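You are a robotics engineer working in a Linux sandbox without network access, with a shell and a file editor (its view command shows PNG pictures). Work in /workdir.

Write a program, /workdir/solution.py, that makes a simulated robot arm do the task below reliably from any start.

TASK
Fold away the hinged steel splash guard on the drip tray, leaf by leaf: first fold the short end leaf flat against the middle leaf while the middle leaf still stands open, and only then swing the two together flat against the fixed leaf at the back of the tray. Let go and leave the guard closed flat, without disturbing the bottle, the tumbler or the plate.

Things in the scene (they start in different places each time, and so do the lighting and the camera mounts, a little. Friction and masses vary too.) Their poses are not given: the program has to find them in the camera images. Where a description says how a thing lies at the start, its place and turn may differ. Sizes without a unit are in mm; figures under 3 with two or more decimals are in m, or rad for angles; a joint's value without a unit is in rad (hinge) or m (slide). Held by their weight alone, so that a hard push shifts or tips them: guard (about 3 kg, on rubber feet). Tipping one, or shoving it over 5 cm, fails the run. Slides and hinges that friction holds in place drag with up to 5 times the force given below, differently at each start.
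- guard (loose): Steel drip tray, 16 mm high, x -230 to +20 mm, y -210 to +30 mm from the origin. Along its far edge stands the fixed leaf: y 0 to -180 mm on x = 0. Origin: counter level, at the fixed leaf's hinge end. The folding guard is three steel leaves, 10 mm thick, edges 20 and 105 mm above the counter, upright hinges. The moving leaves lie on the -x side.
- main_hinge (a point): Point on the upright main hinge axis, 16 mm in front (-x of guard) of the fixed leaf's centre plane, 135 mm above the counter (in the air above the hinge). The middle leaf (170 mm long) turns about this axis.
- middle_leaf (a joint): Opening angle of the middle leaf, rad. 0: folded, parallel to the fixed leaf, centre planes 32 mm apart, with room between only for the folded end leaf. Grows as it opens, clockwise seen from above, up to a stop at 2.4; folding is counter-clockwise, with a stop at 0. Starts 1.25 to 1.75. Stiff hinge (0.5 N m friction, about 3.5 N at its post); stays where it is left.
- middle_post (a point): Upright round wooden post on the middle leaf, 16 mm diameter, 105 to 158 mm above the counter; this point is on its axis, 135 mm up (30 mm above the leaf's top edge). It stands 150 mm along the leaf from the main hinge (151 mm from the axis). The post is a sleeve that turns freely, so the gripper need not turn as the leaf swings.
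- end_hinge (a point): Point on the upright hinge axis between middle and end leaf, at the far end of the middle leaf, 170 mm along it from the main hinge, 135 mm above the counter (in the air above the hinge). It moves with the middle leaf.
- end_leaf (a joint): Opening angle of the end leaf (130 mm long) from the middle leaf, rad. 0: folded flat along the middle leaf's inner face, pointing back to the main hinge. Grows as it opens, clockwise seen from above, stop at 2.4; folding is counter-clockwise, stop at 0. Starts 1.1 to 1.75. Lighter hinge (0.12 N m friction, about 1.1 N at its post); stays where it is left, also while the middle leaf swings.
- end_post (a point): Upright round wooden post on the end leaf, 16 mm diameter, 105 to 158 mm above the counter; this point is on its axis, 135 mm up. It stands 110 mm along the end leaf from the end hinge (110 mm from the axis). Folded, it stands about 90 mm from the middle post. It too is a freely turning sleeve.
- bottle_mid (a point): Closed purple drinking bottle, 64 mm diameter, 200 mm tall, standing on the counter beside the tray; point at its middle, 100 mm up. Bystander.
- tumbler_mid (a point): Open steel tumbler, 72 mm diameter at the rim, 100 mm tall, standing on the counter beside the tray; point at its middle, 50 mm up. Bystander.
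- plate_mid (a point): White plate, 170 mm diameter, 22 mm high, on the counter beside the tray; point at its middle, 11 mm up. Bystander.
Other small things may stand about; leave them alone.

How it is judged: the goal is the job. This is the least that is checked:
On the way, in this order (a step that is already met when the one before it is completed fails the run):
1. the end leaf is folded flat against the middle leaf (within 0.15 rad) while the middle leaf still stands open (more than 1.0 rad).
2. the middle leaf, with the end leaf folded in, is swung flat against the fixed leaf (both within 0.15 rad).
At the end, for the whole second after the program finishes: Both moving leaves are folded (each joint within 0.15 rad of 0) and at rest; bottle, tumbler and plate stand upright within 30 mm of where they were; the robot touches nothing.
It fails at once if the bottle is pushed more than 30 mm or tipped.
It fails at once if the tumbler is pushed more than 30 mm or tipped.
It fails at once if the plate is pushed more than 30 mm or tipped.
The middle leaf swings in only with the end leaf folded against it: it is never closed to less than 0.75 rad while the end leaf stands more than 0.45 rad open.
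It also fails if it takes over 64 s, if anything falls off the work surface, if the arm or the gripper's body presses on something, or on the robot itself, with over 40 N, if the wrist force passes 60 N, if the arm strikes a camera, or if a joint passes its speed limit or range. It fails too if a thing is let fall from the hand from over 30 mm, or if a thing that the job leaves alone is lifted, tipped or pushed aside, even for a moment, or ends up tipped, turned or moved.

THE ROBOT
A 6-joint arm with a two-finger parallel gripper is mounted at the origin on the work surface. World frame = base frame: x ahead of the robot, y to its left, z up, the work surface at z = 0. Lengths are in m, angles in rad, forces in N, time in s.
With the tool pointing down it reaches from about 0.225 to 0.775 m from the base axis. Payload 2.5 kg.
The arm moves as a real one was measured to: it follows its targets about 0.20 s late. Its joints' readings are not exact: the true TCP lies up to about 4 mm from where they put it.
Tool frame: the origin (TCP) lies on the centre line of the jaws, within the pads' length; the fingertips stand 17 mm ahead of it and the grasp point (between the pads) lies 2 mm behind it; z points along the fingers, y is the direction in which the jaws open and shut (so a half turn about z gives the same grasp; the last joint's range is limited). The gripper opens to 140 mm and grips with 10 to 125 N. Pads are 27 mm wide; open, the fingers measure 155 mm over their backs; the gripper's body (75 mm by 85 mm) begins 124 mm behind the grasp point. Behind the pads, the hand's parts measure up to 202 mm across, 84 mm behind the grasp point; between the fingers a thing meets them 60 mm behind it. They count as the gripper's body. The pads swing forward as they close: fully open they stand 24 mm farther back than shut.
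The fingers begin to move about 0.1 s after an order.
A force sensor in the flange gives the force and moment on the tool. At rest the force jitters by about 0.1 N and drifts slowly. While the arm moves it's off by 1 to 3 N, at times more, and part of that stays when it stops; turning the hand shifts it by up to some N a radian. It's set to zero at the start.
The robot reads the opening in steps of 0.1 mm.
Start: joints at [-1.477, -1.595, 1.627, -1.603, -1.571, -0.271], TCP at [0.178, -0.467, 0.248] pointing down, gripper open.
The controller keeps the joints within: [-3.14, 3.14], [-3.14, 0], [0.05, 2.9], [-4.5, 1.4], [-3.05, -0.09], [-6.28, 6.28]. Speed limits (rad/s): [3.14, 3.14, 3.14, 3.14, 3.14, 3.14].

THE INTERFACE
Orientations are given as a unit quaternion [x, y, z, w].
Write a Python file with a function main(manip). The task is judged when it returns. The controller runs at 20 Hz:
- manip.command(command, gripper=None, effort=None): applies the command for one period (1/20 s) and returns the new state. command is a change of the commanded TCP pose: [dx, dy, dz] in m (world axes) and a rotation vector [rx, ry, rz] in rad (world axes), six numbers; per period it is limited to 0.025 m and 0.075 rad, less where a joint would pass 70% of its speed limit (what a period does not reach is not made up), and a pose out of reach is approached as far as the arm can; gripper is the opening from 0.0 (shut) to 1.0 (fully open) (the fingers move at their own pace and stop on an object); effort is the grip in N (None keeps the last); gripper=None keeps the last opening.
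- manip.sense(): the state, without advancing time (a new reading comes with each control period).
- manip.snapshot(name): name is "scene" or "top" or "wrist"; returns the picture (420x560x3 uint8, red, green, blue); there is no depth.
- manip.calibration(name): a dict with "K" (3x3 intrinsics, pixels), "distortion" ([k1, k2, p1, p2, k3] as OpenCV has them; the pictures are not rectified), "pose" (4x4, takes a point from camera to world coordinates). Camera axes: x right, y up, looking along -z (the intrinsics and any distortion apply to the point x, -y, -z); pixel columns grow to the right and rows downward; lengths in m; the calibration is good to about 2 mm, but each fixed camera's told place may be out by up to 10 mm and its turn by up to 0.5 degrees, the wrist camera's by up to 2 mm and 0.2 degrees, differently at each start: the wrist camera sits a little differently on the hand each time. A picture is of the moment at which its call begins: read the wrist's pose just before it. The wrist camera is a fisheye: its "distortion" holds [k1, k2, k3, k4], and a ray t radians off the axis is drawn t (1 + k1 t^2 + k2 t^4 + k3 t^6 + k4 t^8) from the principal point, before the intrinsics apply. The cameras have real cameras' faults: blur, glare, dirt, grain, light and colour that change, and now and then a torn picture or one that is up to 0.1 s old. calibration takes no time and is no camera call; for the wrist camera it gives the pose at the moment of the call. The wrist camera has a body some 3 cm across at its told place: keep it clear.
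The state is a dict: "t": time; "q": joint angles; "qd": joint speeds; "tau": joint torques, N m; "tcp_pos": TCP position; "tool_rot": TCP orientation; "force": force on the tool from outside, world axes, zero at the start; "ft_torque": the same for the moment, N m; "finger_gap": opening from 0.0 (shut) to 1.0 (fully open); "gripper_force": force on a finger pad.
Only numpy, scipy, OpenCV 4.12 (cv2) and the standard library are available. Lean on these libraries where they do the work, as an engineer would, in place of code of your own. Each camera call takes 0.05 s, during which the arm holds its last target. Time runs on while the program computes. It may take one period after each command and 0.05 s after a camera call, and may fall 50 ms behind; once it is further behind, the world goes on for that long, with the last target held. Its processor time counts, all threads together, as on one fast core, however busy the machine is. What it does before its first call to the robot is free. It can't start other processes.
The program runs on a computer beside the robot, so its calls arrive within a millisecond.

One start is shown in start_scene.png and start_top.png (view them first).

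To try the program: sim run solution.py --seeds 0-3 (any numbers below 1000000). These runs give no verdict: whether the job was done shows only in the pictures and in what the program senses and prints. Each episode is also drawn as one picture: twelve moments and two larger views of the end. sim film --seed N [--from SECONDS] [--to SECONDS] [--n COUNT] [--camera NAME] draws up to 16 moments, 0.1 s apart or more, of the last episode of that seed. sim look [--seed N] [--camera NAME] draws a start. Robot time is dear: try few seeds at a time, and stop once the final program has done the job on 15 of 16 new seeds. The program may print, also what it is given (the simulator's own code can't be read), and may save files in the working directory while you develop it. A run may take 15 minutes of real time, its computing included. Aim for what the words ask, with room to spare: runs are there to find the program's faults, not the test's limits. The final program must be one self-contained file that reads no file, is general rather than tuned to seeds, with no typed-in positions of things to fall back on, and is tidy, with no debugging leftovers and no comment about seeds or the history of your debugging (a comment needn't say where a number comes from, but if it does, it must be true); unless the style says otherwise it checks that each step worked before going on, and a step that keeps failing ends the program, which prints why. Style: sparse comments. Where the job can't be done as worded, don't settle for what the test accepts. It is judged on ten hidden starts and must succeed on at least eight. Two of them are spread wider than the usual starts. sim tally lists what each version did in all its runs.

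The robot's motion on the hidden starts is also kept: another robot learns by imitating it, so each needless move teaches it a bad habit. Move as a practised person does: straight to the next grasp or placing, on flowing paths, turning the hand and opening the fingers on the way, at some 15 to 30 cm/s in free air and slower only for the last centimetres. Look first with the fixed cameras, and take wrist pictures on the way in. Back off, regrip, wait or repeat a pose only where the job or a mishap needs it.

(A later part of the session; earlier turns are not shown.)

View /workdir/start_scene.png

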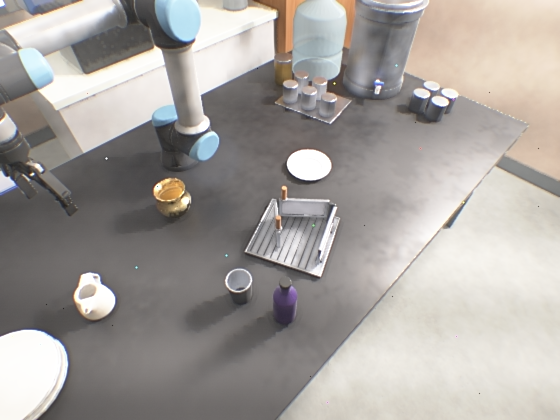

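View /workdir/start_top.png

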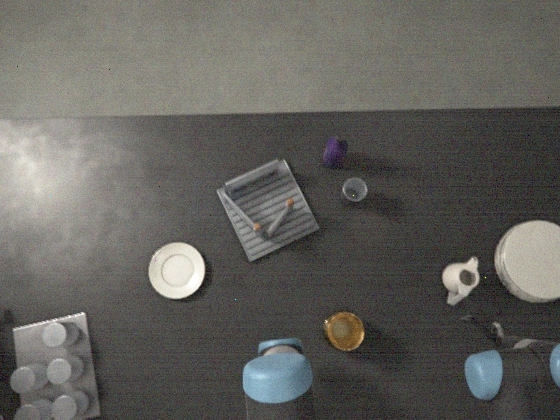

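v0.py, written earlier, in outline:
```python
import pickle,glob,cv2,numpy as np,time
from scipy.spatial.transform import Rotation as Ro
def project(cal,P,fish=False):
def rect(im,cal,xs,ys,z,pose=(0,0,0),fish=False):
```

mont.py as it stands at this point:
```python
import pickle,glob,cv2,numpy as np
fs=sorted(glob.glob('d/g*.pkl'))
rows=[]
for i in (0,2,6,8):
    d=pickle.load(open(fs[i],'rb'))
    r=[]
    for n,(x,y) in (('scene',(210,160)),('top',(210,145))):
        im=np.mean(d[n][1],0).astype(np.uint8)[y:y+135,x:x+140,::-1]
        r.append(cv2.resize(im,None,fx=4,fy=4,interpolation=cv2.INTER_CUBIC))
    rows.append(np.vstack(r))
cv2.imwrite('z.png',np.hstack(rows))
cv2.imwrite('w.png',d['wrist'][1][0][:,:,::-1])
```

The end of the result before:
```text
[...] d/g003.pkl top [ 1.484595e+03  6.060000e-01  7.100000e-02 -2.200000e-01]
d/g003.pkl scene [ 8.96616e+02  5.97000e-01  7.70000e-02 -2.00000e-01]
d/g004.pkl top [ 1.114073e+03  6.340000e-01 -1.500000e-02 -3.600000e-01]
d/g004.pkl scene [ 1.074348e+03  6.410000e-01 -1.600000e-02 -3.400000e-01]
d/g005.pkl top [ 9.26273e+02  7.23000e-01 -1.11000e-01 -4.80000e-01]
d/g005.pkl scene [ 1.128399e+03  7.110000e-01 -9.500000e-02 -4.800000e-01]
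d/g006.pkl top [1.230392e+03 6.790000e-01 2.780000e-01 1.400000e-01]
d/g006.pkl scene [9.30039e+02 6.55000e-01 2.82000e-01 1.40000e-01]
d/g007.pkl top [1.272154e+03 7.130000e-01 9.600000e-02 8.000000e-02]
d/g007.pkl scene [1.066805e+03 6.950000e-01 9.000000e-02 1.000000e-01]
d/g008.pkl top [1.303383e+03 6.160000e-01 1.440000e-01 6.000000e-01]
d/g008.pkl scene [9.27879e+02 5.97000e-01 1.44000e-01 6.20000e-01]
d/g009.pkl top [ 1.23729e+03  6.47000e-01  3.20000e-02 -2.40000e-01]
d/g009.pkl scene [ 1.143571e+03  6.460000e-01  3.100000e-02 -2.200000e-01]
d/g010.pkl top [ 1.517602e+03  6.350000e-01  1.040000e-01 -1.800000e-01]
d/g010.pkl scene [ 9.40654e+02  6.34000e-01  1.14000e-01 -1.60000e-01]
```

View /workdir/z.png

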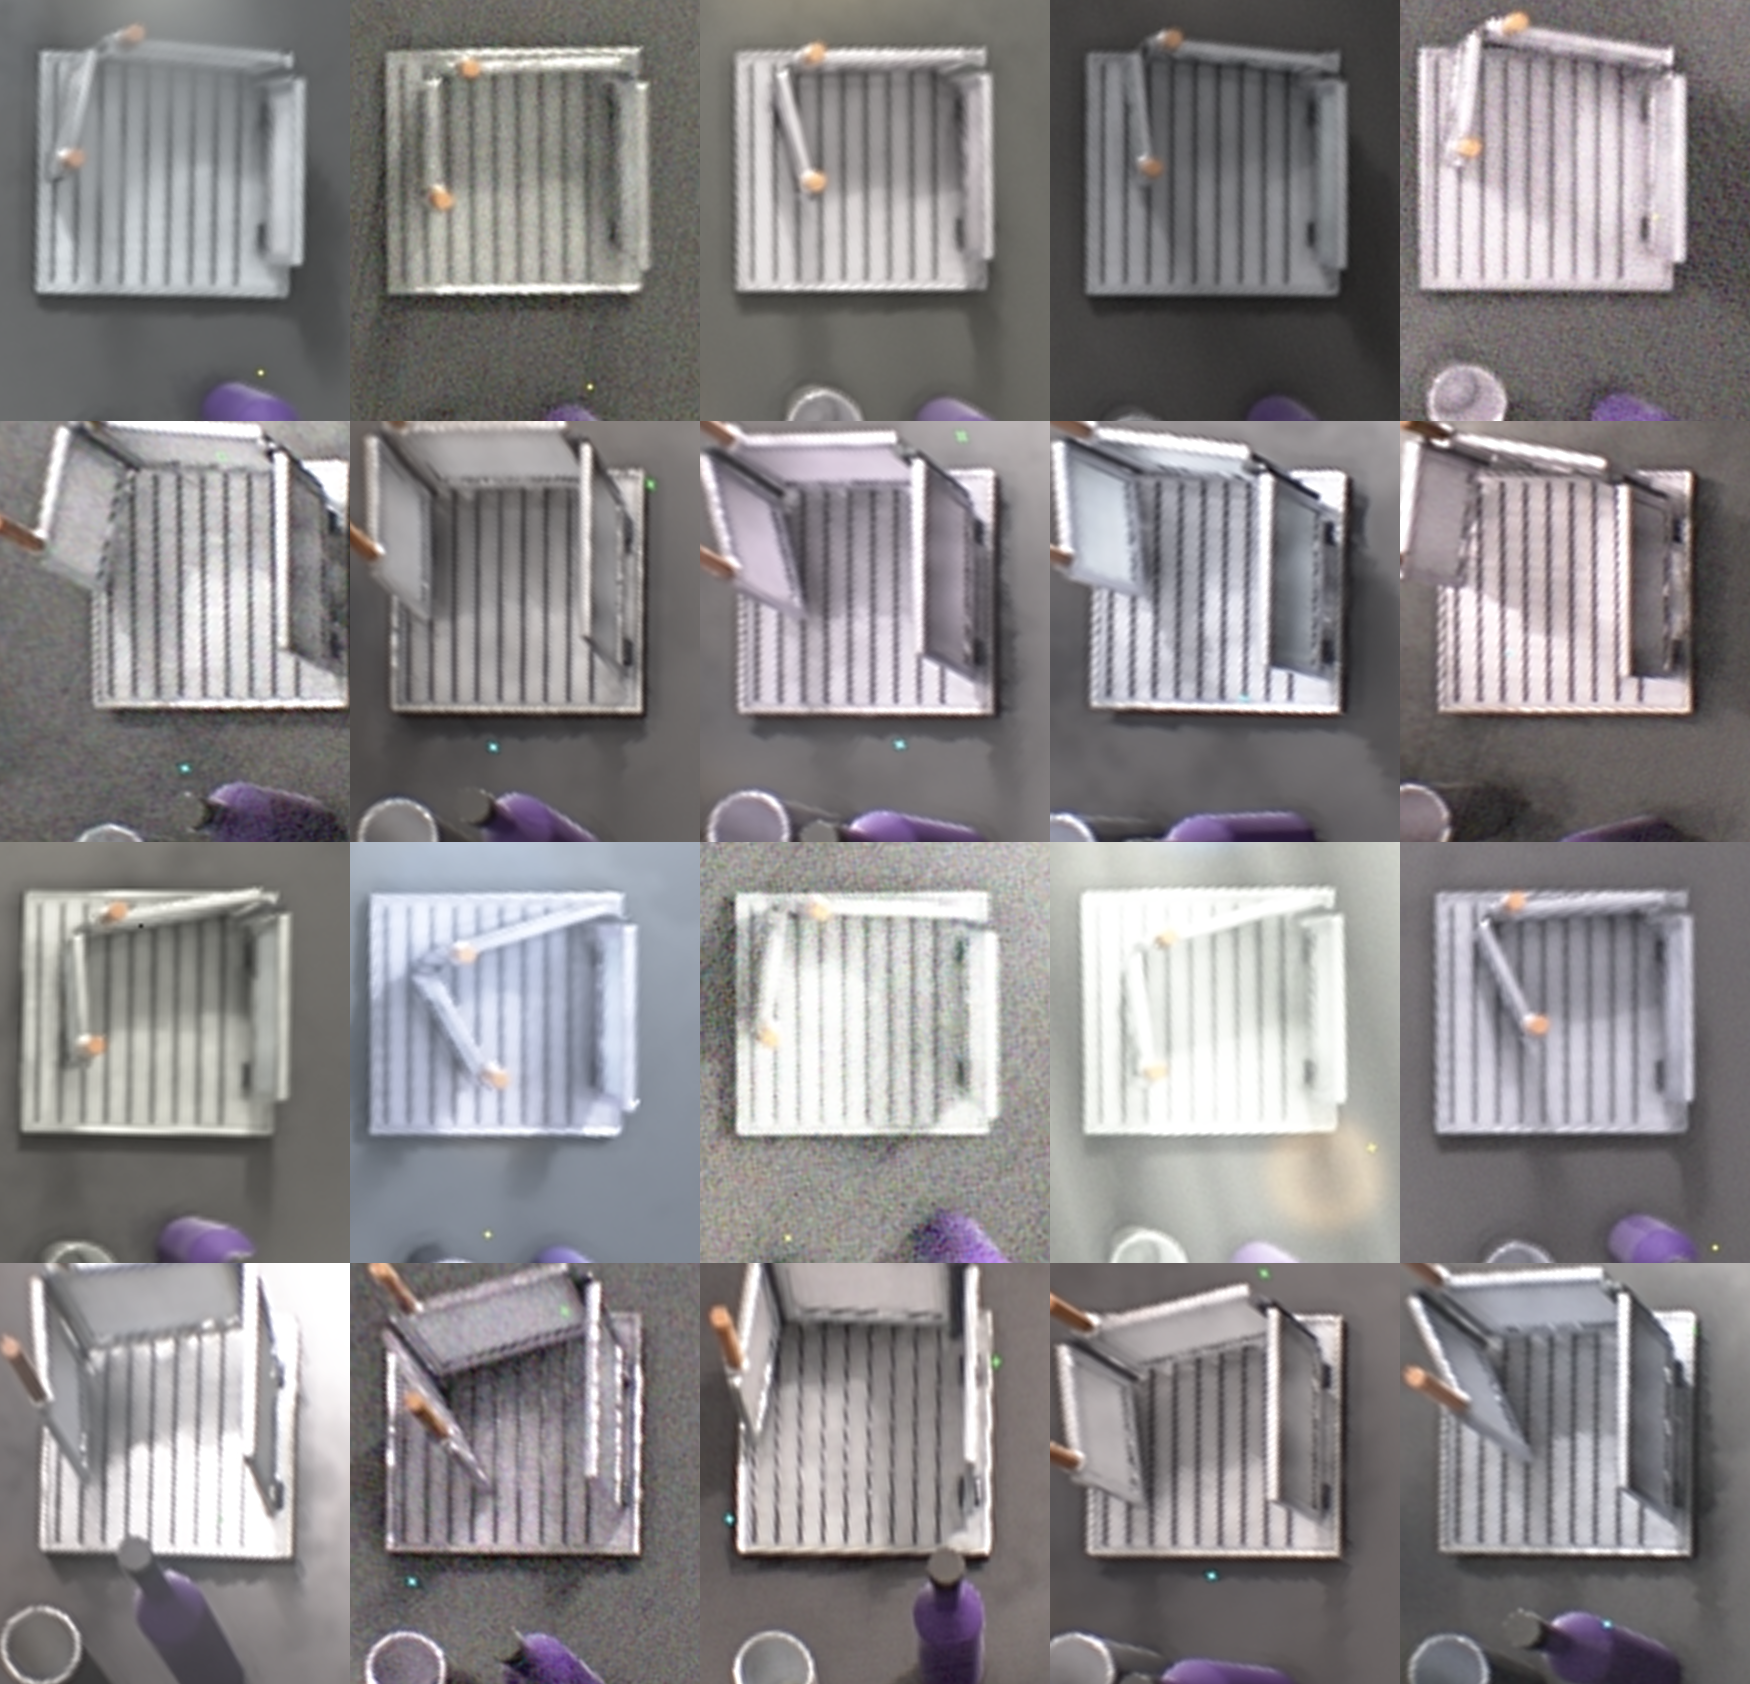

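```bash
cd /workdir; (sed '/^if __name__/,$d' v0.py; cat <<'E'
def main(m):
    out={n:(m.calibration(n),[m.snapshot(n) for _ in range(3)]) for n in('top','scene')}
    b=find(np.median(out['top'][1],0),out['top'][0])[1:]
    c,s=np.cos(b[2]),np.sin(b[2])
    W=lambda x,y,z:np.array([b[0]+c*x-s*y,b[1]+s*x+c*y,z])
    st=m.sense();p=st['tcp_pos'].copy();yaw=Ro.from_quat(st['tool_rot']).as_euler('ZYX')[0]
    out['w']=[];log=[]
    for tgt,ty,n in [(W(-.2,-.25,.26),b[2],45),(W(-.18,-.12,.25),b[2],15),(W(-.18,-.11,.19),b[2],12),(W(-.2,-.02,.19),b[2],12),(W(-.1,-.12,.21),b[2],15)]:
        p0,y0=p.copy(),yaw
        for i in range(1,n+11):
            u=min(i/n,1);u=u*u*(3-2*u);pn=p0+(tgt-p0)*u;yn=y0+(ty-y0)*u
            st=m.command([*(pn-p),0,0,yn-yaw],gripper=.4);p,yaw=pn,yn
            log.append([st['t'],*p,*st['tcp_pos'],*st['force'],st['finger_gap']])
        out['w'].append((m.calibration('wrist'),m.snapshot('wrist'),st))
    out['log']=np.array(log);out['b']=b
    pickle.dump(out,open('/workdir/d/w%d.pkl'%int(b[0]*1e4),'wb'))
E
) > t1.py; sim run t1.py --seeds 1,3; cat > mont.py <<'E'
from v0 import *
np.set_printoptions(precision=4,suppress=True,linewidth=150)
R=[]
for f in sorted(glob.glob('d/w*.pkl')):
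    d=pickle.load(open(f,'rb'))
    R.append(np.hstack([cv2.resize(w[1][40:340,130:430],None,fx=1.5,fy=1.5,interpolation=cv2.INTER_CUBIC) for w in d['w']]))
    R.append(np.hstack([rect(w[1],w[0],np.arange(450)*.0008-.28,.08-np.arange(450)*.0008,.016,d['b'],True) for w in d['w']]))
cv2.imwrite('z.png',np.vstack(R)[:,:,::-1])
print(d['log'][:82])
E
python3 mont.py
```

View /workdir/z.png

```text
seed 1: ran (10.2 s, 0.9 s of it while the program computed)
  peaks (forces smoothed over 0.04 s; joint_speed as a share of its limit): {'wrist_N': 1.19, 'joint_speed': 0.2}
seed 3: ran (10.15 s, 0.85 s of it while the program computed)
  peaks (forces smoothed over 0.04 s; joint_speed as a share of its limit): {'wrist_N': 1.19, 'joint_speed': 0.2}
seed 1 drawn, picture: /workdir/pics/film_14_1.png
seed 3 drawn, picture: /workdir/pics/film_14_3.png
2 run
[[ 1.25    0.1788 -0.4666  0.2482  0.1784 -0.4671  0.2482  0.0374 -0.1516  0.1441  1.0004]
 [ 1.3     0.18   -0.4652  0.2483  0.1785 -0.4671  0.2482 -0.1367 -0.1786  0.2233  1.0004]
 [ 1.35    0.1821 -0.463   0.2483  0.1786 -0.4668  0.2482 -0.1991 -0.5048 -0.1694  0.9291]
 [ 1.4     0.1848 -0.4599  0.2485  0.1792 -0.4662  0.2482 -0.1224 -0.4432 -0.0623  0.8408]
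 [ 1.45    0.1882 -0.456   0.2486  0.1802 -0.465   0.2482  0.1218 -0.1367 -0.5396  0.7514]
 [ 1.5     0.1924 -0.4513  0.2488  0.1818 -0.4632  0.2483 -0.4512 -0.7009 -0.3422  0.662 ]
 [ 1.55    0.1971 -0.446   0.249   0.1841 -0.4607  0.2484 -0.2655 -0.0885 -0.1194  0.5726]
 [ 1.6     0.2024 -0.44    0.2492  0.187  -0.4574  0.2485 -0.8026  0.3834 -0.9473  0.4832]
 [ 1.65    0.2083 -0.4333  0.2494  0.1906 -0.4535  0.2486 -0.8606  0.5569 -0.2419  0.4076]
 [ 1.7     0.2147 -0.4261  0.2497  0.1948 -0.4488  0.2488 -0.872  -0.7317 -0.3317  0.4002]
 [ 1.75    0.2215 -0.4184  0.25    0.1996 -0.4435  0.249  -0.598  -0.0075 -0.4892  0.4002]
 [ 1.8     0.2288 -0.4101  0.2503  0.2049 -0.4375  0.2493 -0.8037  0.5885  0.8524  0.4002]
 [ 1.85    0.2365 -0.4015  0.2506  0.2109 -0.4309  0.2495  0.5193  0.4448  1.7524  0.4002]
 [ 1.9     0.2446 -0.3924  0.2509  0.2173 -0.4238  0.2498  0.6014  0.3531  0.8276  0.4002]
 [ 1.95    0.2529 -0.3829  0.2513  0.2242 -0.4161  0.2501  1.3043  0.8939 -0.5407  0.4002]
 [ 2.      0.2616 -0.3731  0.2516  0.2315 -0.408   0.2504  0.4338  0.5469 -0.4331  0.4002]
 [ 2.05    0.2705 -0.3631  0.252   0.2392 -0.3994  0.2507  0.4499  0.6682  0.1921  0.4002]
 [ 2.1     0.2796 -0.3528  0.2524  0.2473 -0.3904  0.2511  0.6293  0.9059 -0.1387  0.4002]
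 [ 2.15    0.2889 -0.3423  0.2527  0.2557 -0.3811  0.2514  1.0392  2.241  -0.449   0.4002]
 [ 2.2     0.2983 -0.3317  0.2531  0.2643 -0.3714  0.2518  1.8196  1.7533 -1.1803  0.4002]
 [ 2.25    0.3078 -0.321   0.2535  0.2732 -0.3615  0.2521  2.4846  1.7649 -0.6435  0.4002]
 [ 2.3     0.3173 -0.3102  0.2539  0.2823 -0.3513  0.2525  2.2151  1.7406  0.2397  0.4002]
 [ 2.35    0.3269 -0.2993  0.2543  0.2915 -0.341   0.2529  1.4295  1.9409  0.6176  0.4002]
 [ 2.4     0.3365 -0.2885  0.2547  0.3009 -0.3305  0.2533  1.6915  0.9266  1.1868  0.4002]
 [ 2.45    0.346  -0.2778  0.2551  0.3103 -0.3199  0.2536  1.3739  0.8204  0.2323  0.4002]
 [ 2.5     0.3554 -0.2672  0.2555  0.3198 -0.3093  0.254   2.2062  2.745   0.0679  0.4002]
 [ 2.55    0.3647 -0.2567  0.2558  0.3292 -0.2986  0.2544  1.659   2.7325 -0.7559  0.4002]
 [ 2.6     0.3738 -0.2464  0.2562  0.3387 -0.2879  0.2548  1.2099  3.2123  0.4312  0.4002]
 [ 2.65    0.3827 -0.2364  0.2566  0.3481 -0.2773  0.2552  2.2698  3.0165  0.8911  0.4002]
 [ 2.7     0.3914 -0.2266  0.2569  0.3573 -0.2669  0.2555  1.931   1.9793  0.8599  0.4002]
 [ 2.75    0.3997 -0.2171  0.2573  0.3664 -0.2565  0.2559  2.0281  2.7257  1.3918  0.4002]
 [ 2.8     0.4078 -0.208   0.2576  0.3754 -0.2464  0.2563  1.8102  2.9326  1.2513  0.4002]
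 [ 2.85    0.4155 -0.1994  0.2579  0.3841 -0.2365  0.2567  2.6547  3.2463  0.1283  0.4002]
 [ 2.9     0.4228 -0.1911  0.2582  0.3925 -0.2268  0.257   1.5361  4.1384 -0.0259  0.4002]
 [ 2.95    0.4296 -0.1834  0.2585  0.4007 -0.2175  0.2574  0.9023  3.2945  0.2943  0.4002]
 [ 3.      0.436  -0.1762  0.2588  0.4086 -0.2086  0.2577  1.2675  3.6461 -0.2235  0.4002]
 [ 3.05    0.4419 -0.1695  0.259   0.416  -0.2     0.258   2.122   3.0192 -0.7899  0.4002]
 [ 3.1     0.4472 -0.1635  0.2592  0.4231 -0.1919  0.2583  2.1758  4.1549 -0.2522  0.4002]
 [ 3.15    0.4519 -0.1582  0.2594  0.4298 -0.1843  0.2586  2.6345  4.641   0.5408  0.4002]
 [ 3.2     0.456  -0.1535  0.2596  0.4359 -0.1772  0.2588  3.4061  4.7326 -0.8752  0.4002]
 [ 3.25    0.4595 -0.1496  0.2597  0.4416 -0.1707  0.2591  2.9967  5.5612 -0.8922  0.4002]
 [ 3.3     0.4622 -0.1465  0.2598  0.4467 -0.1648  0.2593  2.1236  5.1656 -0.3744  0.4002]
 [ 3.35    0.4642 -0.1443  0.2599  0.4512 -0.1596  0.2594  1.6042  4.3693 -0.3569  0.4002]
 [ 3.4     0.4655 -0.1429  0.26    0.455  -0.1551  0.2596  2.6073  4.6603  0.2694  0.4002]
 [ 3.45    0.4659 -0.1424  0.26    0.4582 -0.1514  0.2597  2.352   5.515   0.5245  0.4002]
 [ 3.5     0.4659 -0.1424  0.26    0.4608 -0.1484  0.2598  2.3683  5.6026 -0.6034  0.4002]
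 [ 3.55    0.4659 -0.1424  0.26    0.4626 -0.1463  0.2599  2.5881  5.7651 -0.4671  0.4002]
 [ 3.6     0.4659 -0.1424  0.26    0.4638 -0.1449  0.2599  2.4951  5.2113 -0.6814  0.4002]
 [ 3.65    0.4659 -0.1424  0.26    0.4646 -0.1439  0.2599  2.1904  5.1188 -0.5369  0.4002]
 [ 3.7     0.4659 -0.1424  0.26    0.4651 -0.1433  0.26    2.0788  4.9666 -0.5454  0.4002]
 [ 3.75    0.4659 -0.1424  0.26    0.4654 -0.143   0.26    2.5476  5.2682 -0.4229  0.4002]
 [ 3.8     0.4659 -0.1424  0.26    0.4656 -0.1428  0.26    2.2349  5.354  -0.4001  0.4002]
 [ 3.85    0.4659 -0.1424  0.26    0.4657 -0.1426  0.26    2.0871  5.4892 -0.4798  0.4002]
 [ 3.9     0.4659 -0.1424  0.26    0.4658 -0.1425  0.26    1.7572  5.3737 -0.2592  0.4002]
 [ 3.95    0.4659 -0.1424  0.26    0.4658 -0.1425  0.26    1.9898  5.2091 -0.3132  0.4002]
 [ 4.05    0.4664 -0.1408  0.2599  0.4659 -0.1424  0.26    1.7664  5.3276 -0.3125  0.4002]
 [ 4.1     0.468  -0.1364  0.2595  0.4659 -0.1423  0.26    1.6773  5.0531 -0.514   0.4002]
 [ 4.15    0.4704 -0.1295  0.259   0.4662 -0.1415  0.2599  1.9406  4.4108  0.0436  0.4002]
 [ 4.2     0.4734 -0.1206  0.2582  0.4669 -0.1396  0.2597  1.6744  3.6907  0.0335  0.4002]
 [ 4.25    0.477  -0.1102  0.2574  0.4682 -0.136   0.2595  1.719   3.3835 -0.1695  0.4002]
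 [ 4.3     0.481  -0.0986  0.2565  0.4701 -0.1307  0.259   2.3373  4.0805  0.0267  0.4002]
 [ 4.35    0.4852 -0.0865  0.2555  0.4726 -0.1237  0.2585  2.162   3.971   0.5426  0.4002]
 [ 4.4     0.4895 -0.074   0.2545  0.4757 -0.1152  0.2578  1.8133  4.4599  1.2015  0.4002]
 [ 4.45    0.4937 -0.0618  0.2535  0.4792 -0.1054  0.257   1.7503  4.2101  0.6343  0.4002]
 [ 4.5     0.4977 -0.0503  0.2526  0.483  -0.0947  0.2561  2.2458  5.0974  0.9482  0.4002]
 [ 4.55    0.5013 -0.0399  0.2518  0.487  -0.0836  0.2552  3.5967  5.106   0.9309  0.4002]
 [ 4.6     0.5044 -0.031   0.251   0.4909 -0.0723  0.2544  3.142   4.5638  0.9385  0.4002]
 [ 4.65    0.5068 -0.0241  0.2505  0.4947 -0.0613  0.2535  3.3206  4.4992  0.3137  0.4002]
 [ 4.7     0.5083 -0.0197  0.2501  0.4982 -0.051   0.2527  3.1044  4.5304 -0.7694  0.4002]
 [ 4.75    0.5088 -0.0181  0.25    0.5013 -0.0418  0.2519  3.0147  5.9123  0.6113  0.4002]
 [ 4.8     0.5088 -0.0181  0.25    0.5037 -0.0343  0.2513  2.7504  6.0409  0.3936  0.4002]
 [ 4.85    0.5088 -0.0181  0.25    0.5055 -0.0286  0.2509  3.0167  5.849   0.3266  0.4002]
 [ 4.9     0.5088 -0.0181  0.25    0.5067 -0.0248  0.2506  2.2441  5.7552  0.0975  0.4002]
 [ 4.95    0.5088 -0.0181  0.25    0.5075 -0.0222  0.2503  2.1624  4.8645 -0.2175  0.4002]
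 [ 5.      0.5088 -0.0181  0.25    0.508  -0.0206  0.2502  1.9763  4.7416  0.2365  0.4002]
 [ 5.05    0.5088 -0.0181  0.25    0.5083 -0.0197  0.2501  1.9993  5.1449  0.1385  0.4002]
 [ 5.1     0.5088 -0.0181  0.25    0.5085 -0.019   0.2501  2.3006  5.3833 -0.0822  0.4002]
 [ 5.15    0.5088 -0.0181  0.25    0.5087 -0.0187  0.25    2.3562  5.1079  0.4642  0.4002]
 [ 5.2     0.5088 -0.0181  0.25    0.5087 -0.0184  0.25    2.2841  5.2268  0.2785  0.4002]
 [ 5.25    0.5088 -0.0181  0.25    0.5088 -0.0183  0.25    2.1658  5.2252  0.1088  0.4002]
 [ 5.35    0.5089 -0.0179  0.2488  0.5088 -0.0182  0.25    2.2809  5.1327  0.2423  0.4002]
 [ 5.4     0.509  -0.0174  0.2456  0.5088 -0.0181  0.2499  2.2238  4.9413  0.5685  0.4002]]
```

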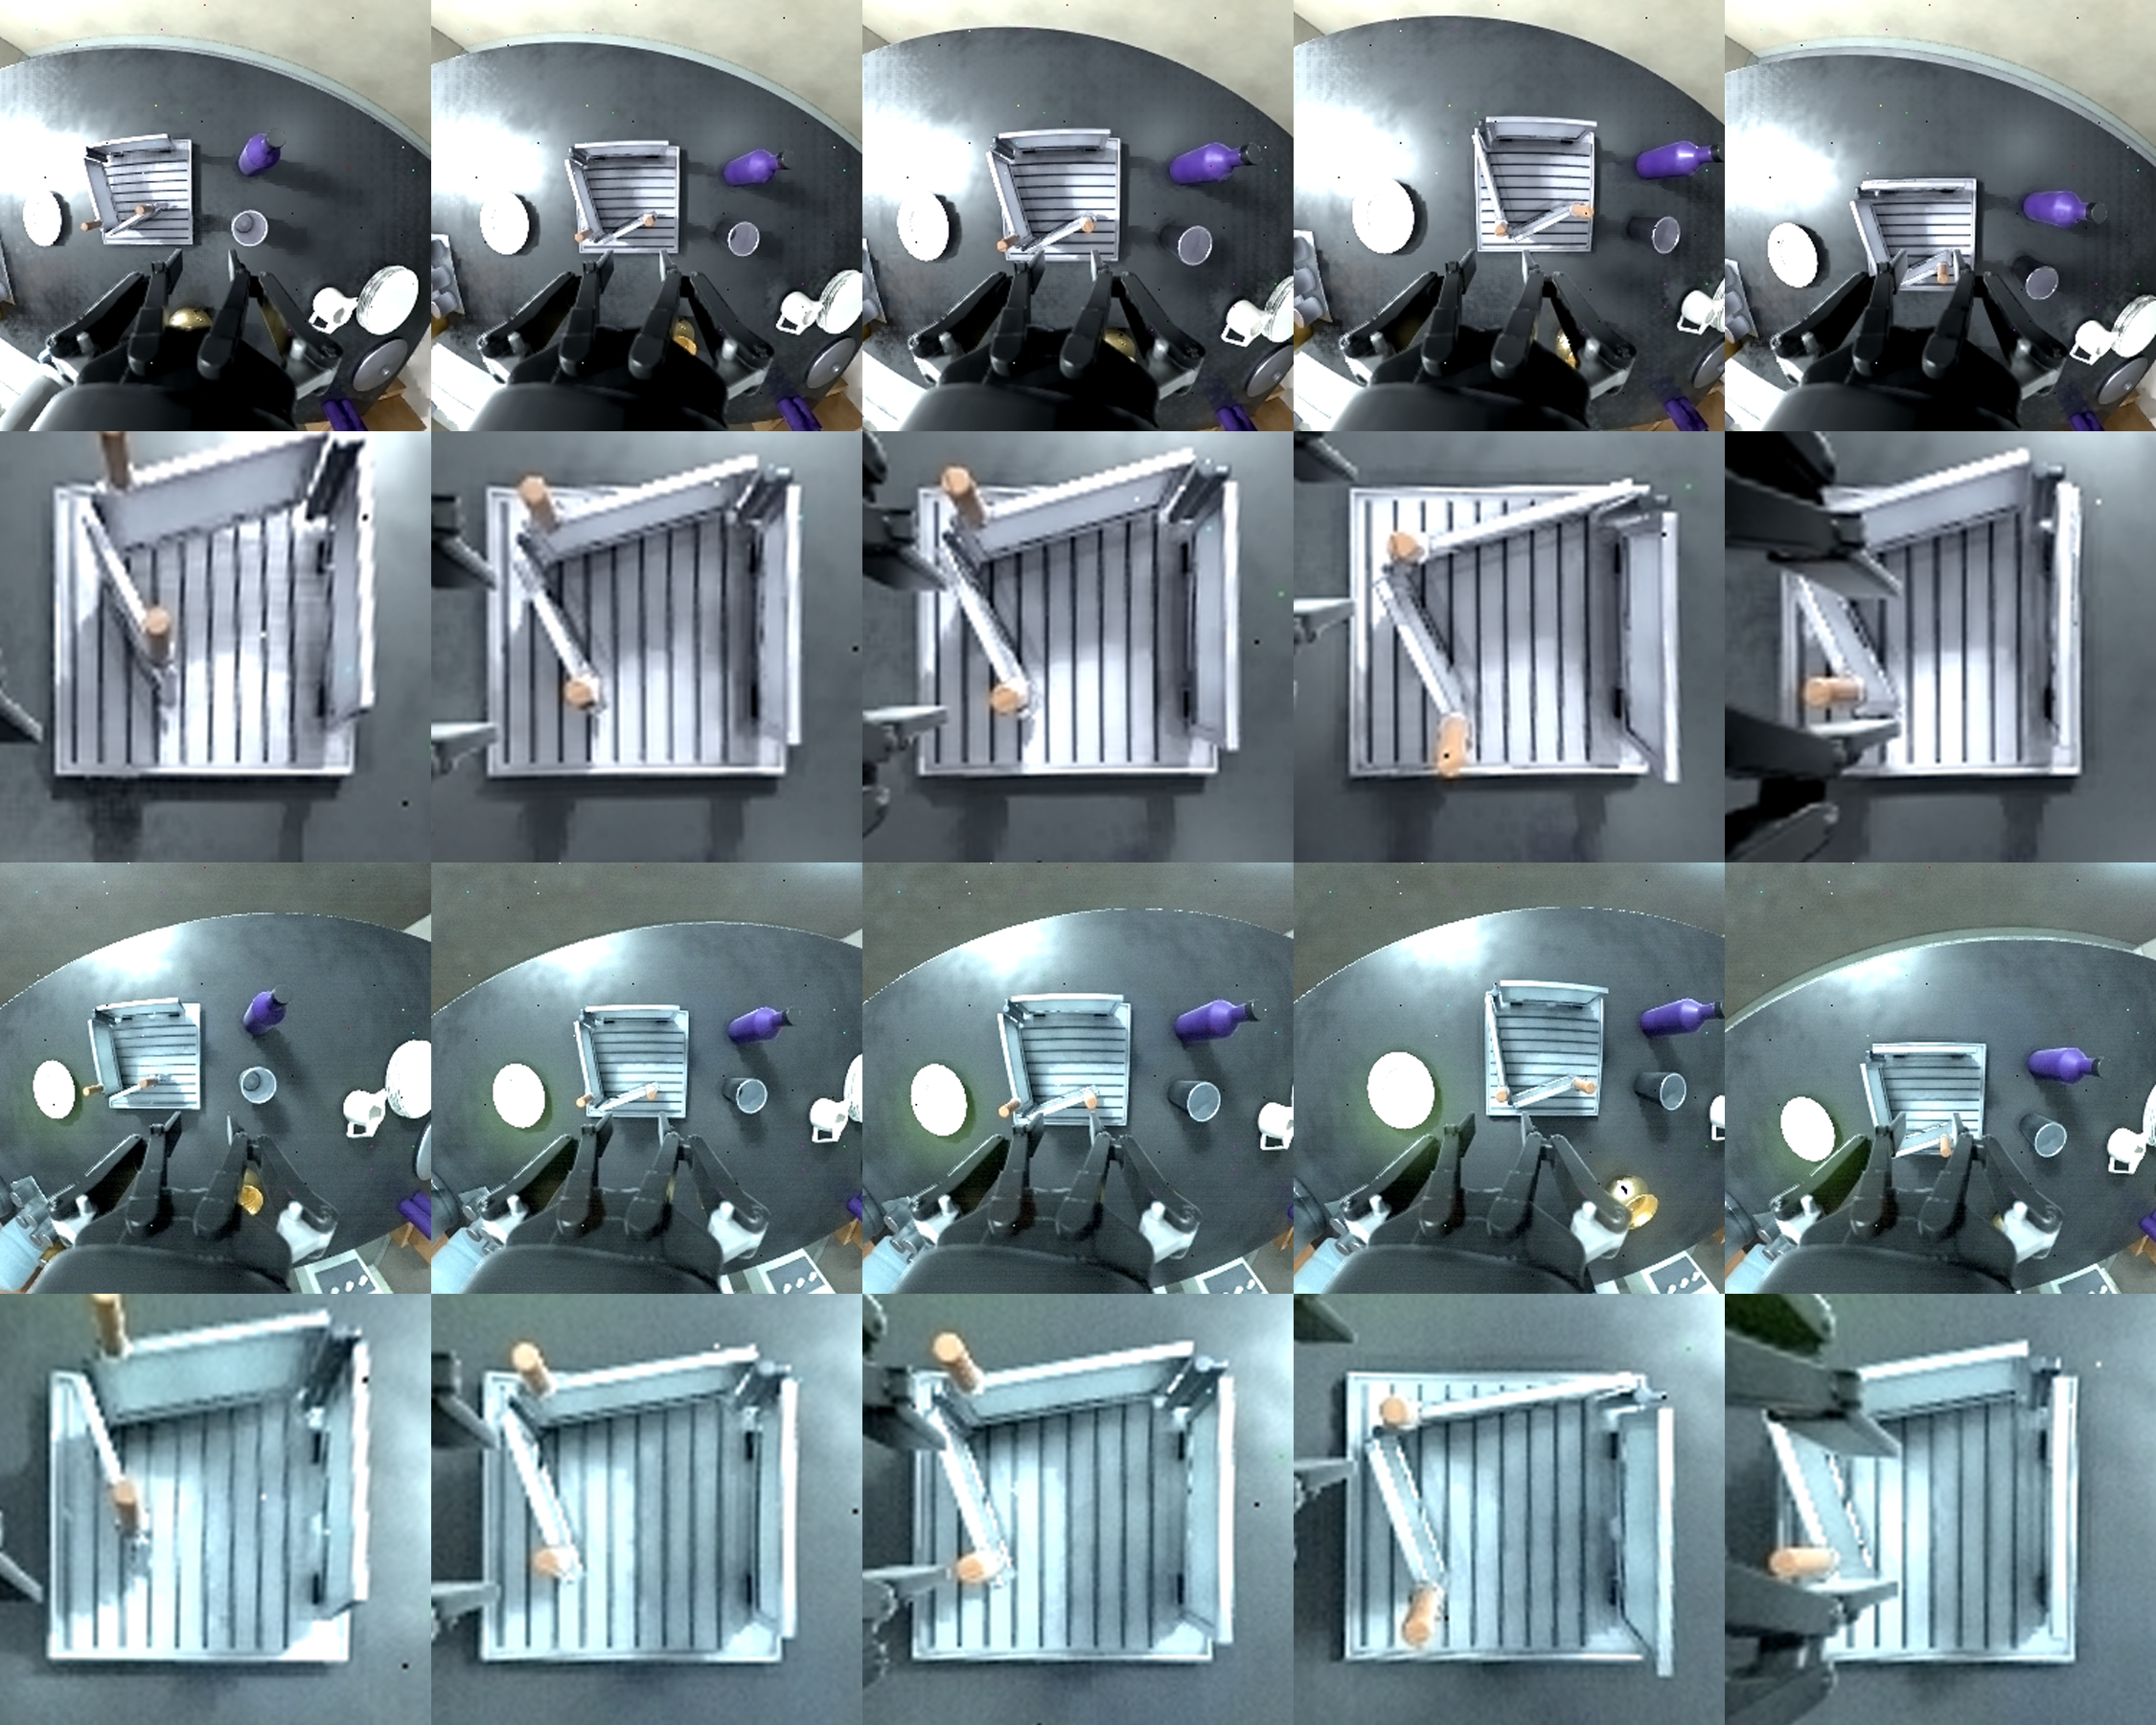

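```bash
cd /workdir; cat > meas.py <<'E'
from v0 import *
from scipy.signal import find_peaks
np.set_printoptions(precision=1,suppress=True,linewidth=150)
R=[]
for f in sorted(glob.glob('d/w*.pkl')):
    d=pickle.load(open(f,'rb'));b=np.array(d['b'])
    xs=np.arange(-.26,.05,.0005)
    for w in d['w'][1:]:
        g=w[1].mean(2).astype(np.float32)
        for ys in (np.arange(-.19,-.17,.001),np.arange(-.06,-.04,.001)):
            p=rect(g,w[0],xs,ys,.016,b,True).mean(0)
            gr=np.gradient(p)
            print('slots',xs[find_peaks(-p,prominence=20)[0]]*1e3,'edges',xs[:90][gr[:90].argmax()]*1e3,xs[-90:][gr[-90:].argmin()]*1e3)
        ys=np.arange(-.24,.06,.0005)
        p=rect(g,w[0],np.arange(-.21,-.2,.001),ys,.016,b,True).mean(1);gr=np.gradient(p)
        print('  y',ys[:90][gr[:90].argmax()]*1e3,ys[-90:][gr[-90:].argmin()]*1e3)
    r=[]
    for i,z in((3,.016),(3,.105),(3,.158),(2,.105)):
        w=d['w'][i];im=rect(w[1],w[0],np.arange(620)*.0005-.26,.06-np.arange(600)*.0005,z,b,True)
        for k in range(-250,50,50):
            im[::4,(k+260)*2]=(255,0,0);im[min(599,(60-k)*2),::4]=(255,0,0)
        r.append(im)
    R.append(np.hstack(r))
cv2.imwrite('z.png',np.vstack(R)[:,:,::-1])
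E
python3 meas.py
```

View /workdir/z.png

```text
slots [-236.  -217.  -195.5 -172.  -149.  -126.  -103.   -80.   -57.5  -34.5  -11.5   16.5] edges -215.49999999999997 27.500000000000245
slots [-218.  -199.  -172.5 -150.  -128.  -105.   -82.   -59.   -36.   -11.    14.5] edges -215.49999999999997 27.000000000000245
  y -206.99999999999997 33.50000000000025
slots [-249.  -237.  -217.5 -194.5 -172.  -149.  -126.  -103.   -80.5  -58.   -35.   -10.5   11.    18. ] edges -215.49999999999997 33.50000000000025
slots [-218.  -172.5 -149.5 -126.5 -104.   -81.   -58.   -35.5  -11.    -3.    20. ] edges -215.49999999999997 33.00000000000025
  y -205.99999999999997 50.50000000000027
slots [-236.  -227.5 -216.5 -194.5 -171.  -134.  -126.5 -103.   -80.   -57.5  -35.    27. ] edges -233.49999999999997 40.000000000000256
slots [-235.5 -228.5 -217.5 -209.5 -172.5 -149.  -126.5 -104.   -81.   -58.5  -35.5  -10.5   -1.5   25.5] edges -232.99999999999997 39.500000000000256
  y -206.49999999999997 33.00000000000025
slots [-176.  -148.5 -125.  -102.5  -80.5  -56.5  -34.5  -18.    10.    19. ] edges -215.49999999999997 17.000000000000238
slots [-226.5 -151.  -126.5 -103.5  -80.5  -58.5  -34.5  -22.   -10.5   10.5   17.5] edges -232.99999999999997 15.000000000000234
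  y -234.0 21.00000000000024
slots [-242.5 -222.  -199.5 -176.  -154.  -131.5 -108.5  -86.   -63.   -40.   -15.    -8.    27. ] edges -218.49999999999997 24.00000000000024
slots [-239.5 -220.5 -188.5 -176.  -153.5 -131.5 -108.5  -85.5  -62.5  -39.5  -14.5   -7.     9.5   28. ] edges -236.5 25.000000000000245
  y -224.49999999999997 38.000000000000256
slots [-240.5 -221.5 -199.5 -176.  -154.  -131.  -108.   -85.5  -62.5  -40.   -15.    15. ] edges -218.99999999999997 28.50000000000025
slots [-221.  -175.5 -153.5 -131.5 -108.5  -85.5  -62.5  -40.   -14.5   14.5   33.5] edges -236.0 29.00000000000025
  y -223.99999999999997 47.00000000000026
slots [-240.  -232.  -222.  -198.5 -182.5 -153.  -130.  -107.   -85.   -62.   -39.   -13.    -6.    21.5] edges -237.0 35.500000000000256
slots [-238.5 -221.5 -196.5 -186.  -175.  -152.  -129.5 -106.5  -84.   -61.5  -38.5  -13.    22.    39. ] edges -236.0 36.500000000000256
  y -224.99999999999997 15.000000000000234
slots [-178.5 -153.5 -130.5 -107.5  -84.   -62.   -38.5  -15.     6.5   16. ] edges -247.5 11.500000000000233
slots [-243.5 -194.5 -153.5 -130.  -108.   -83.5  -61.5  -38.   -14.5    7.5   17. ] edges -238.0 13.500000000000234
  y -203.49999999999997 28.00000000000025
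```

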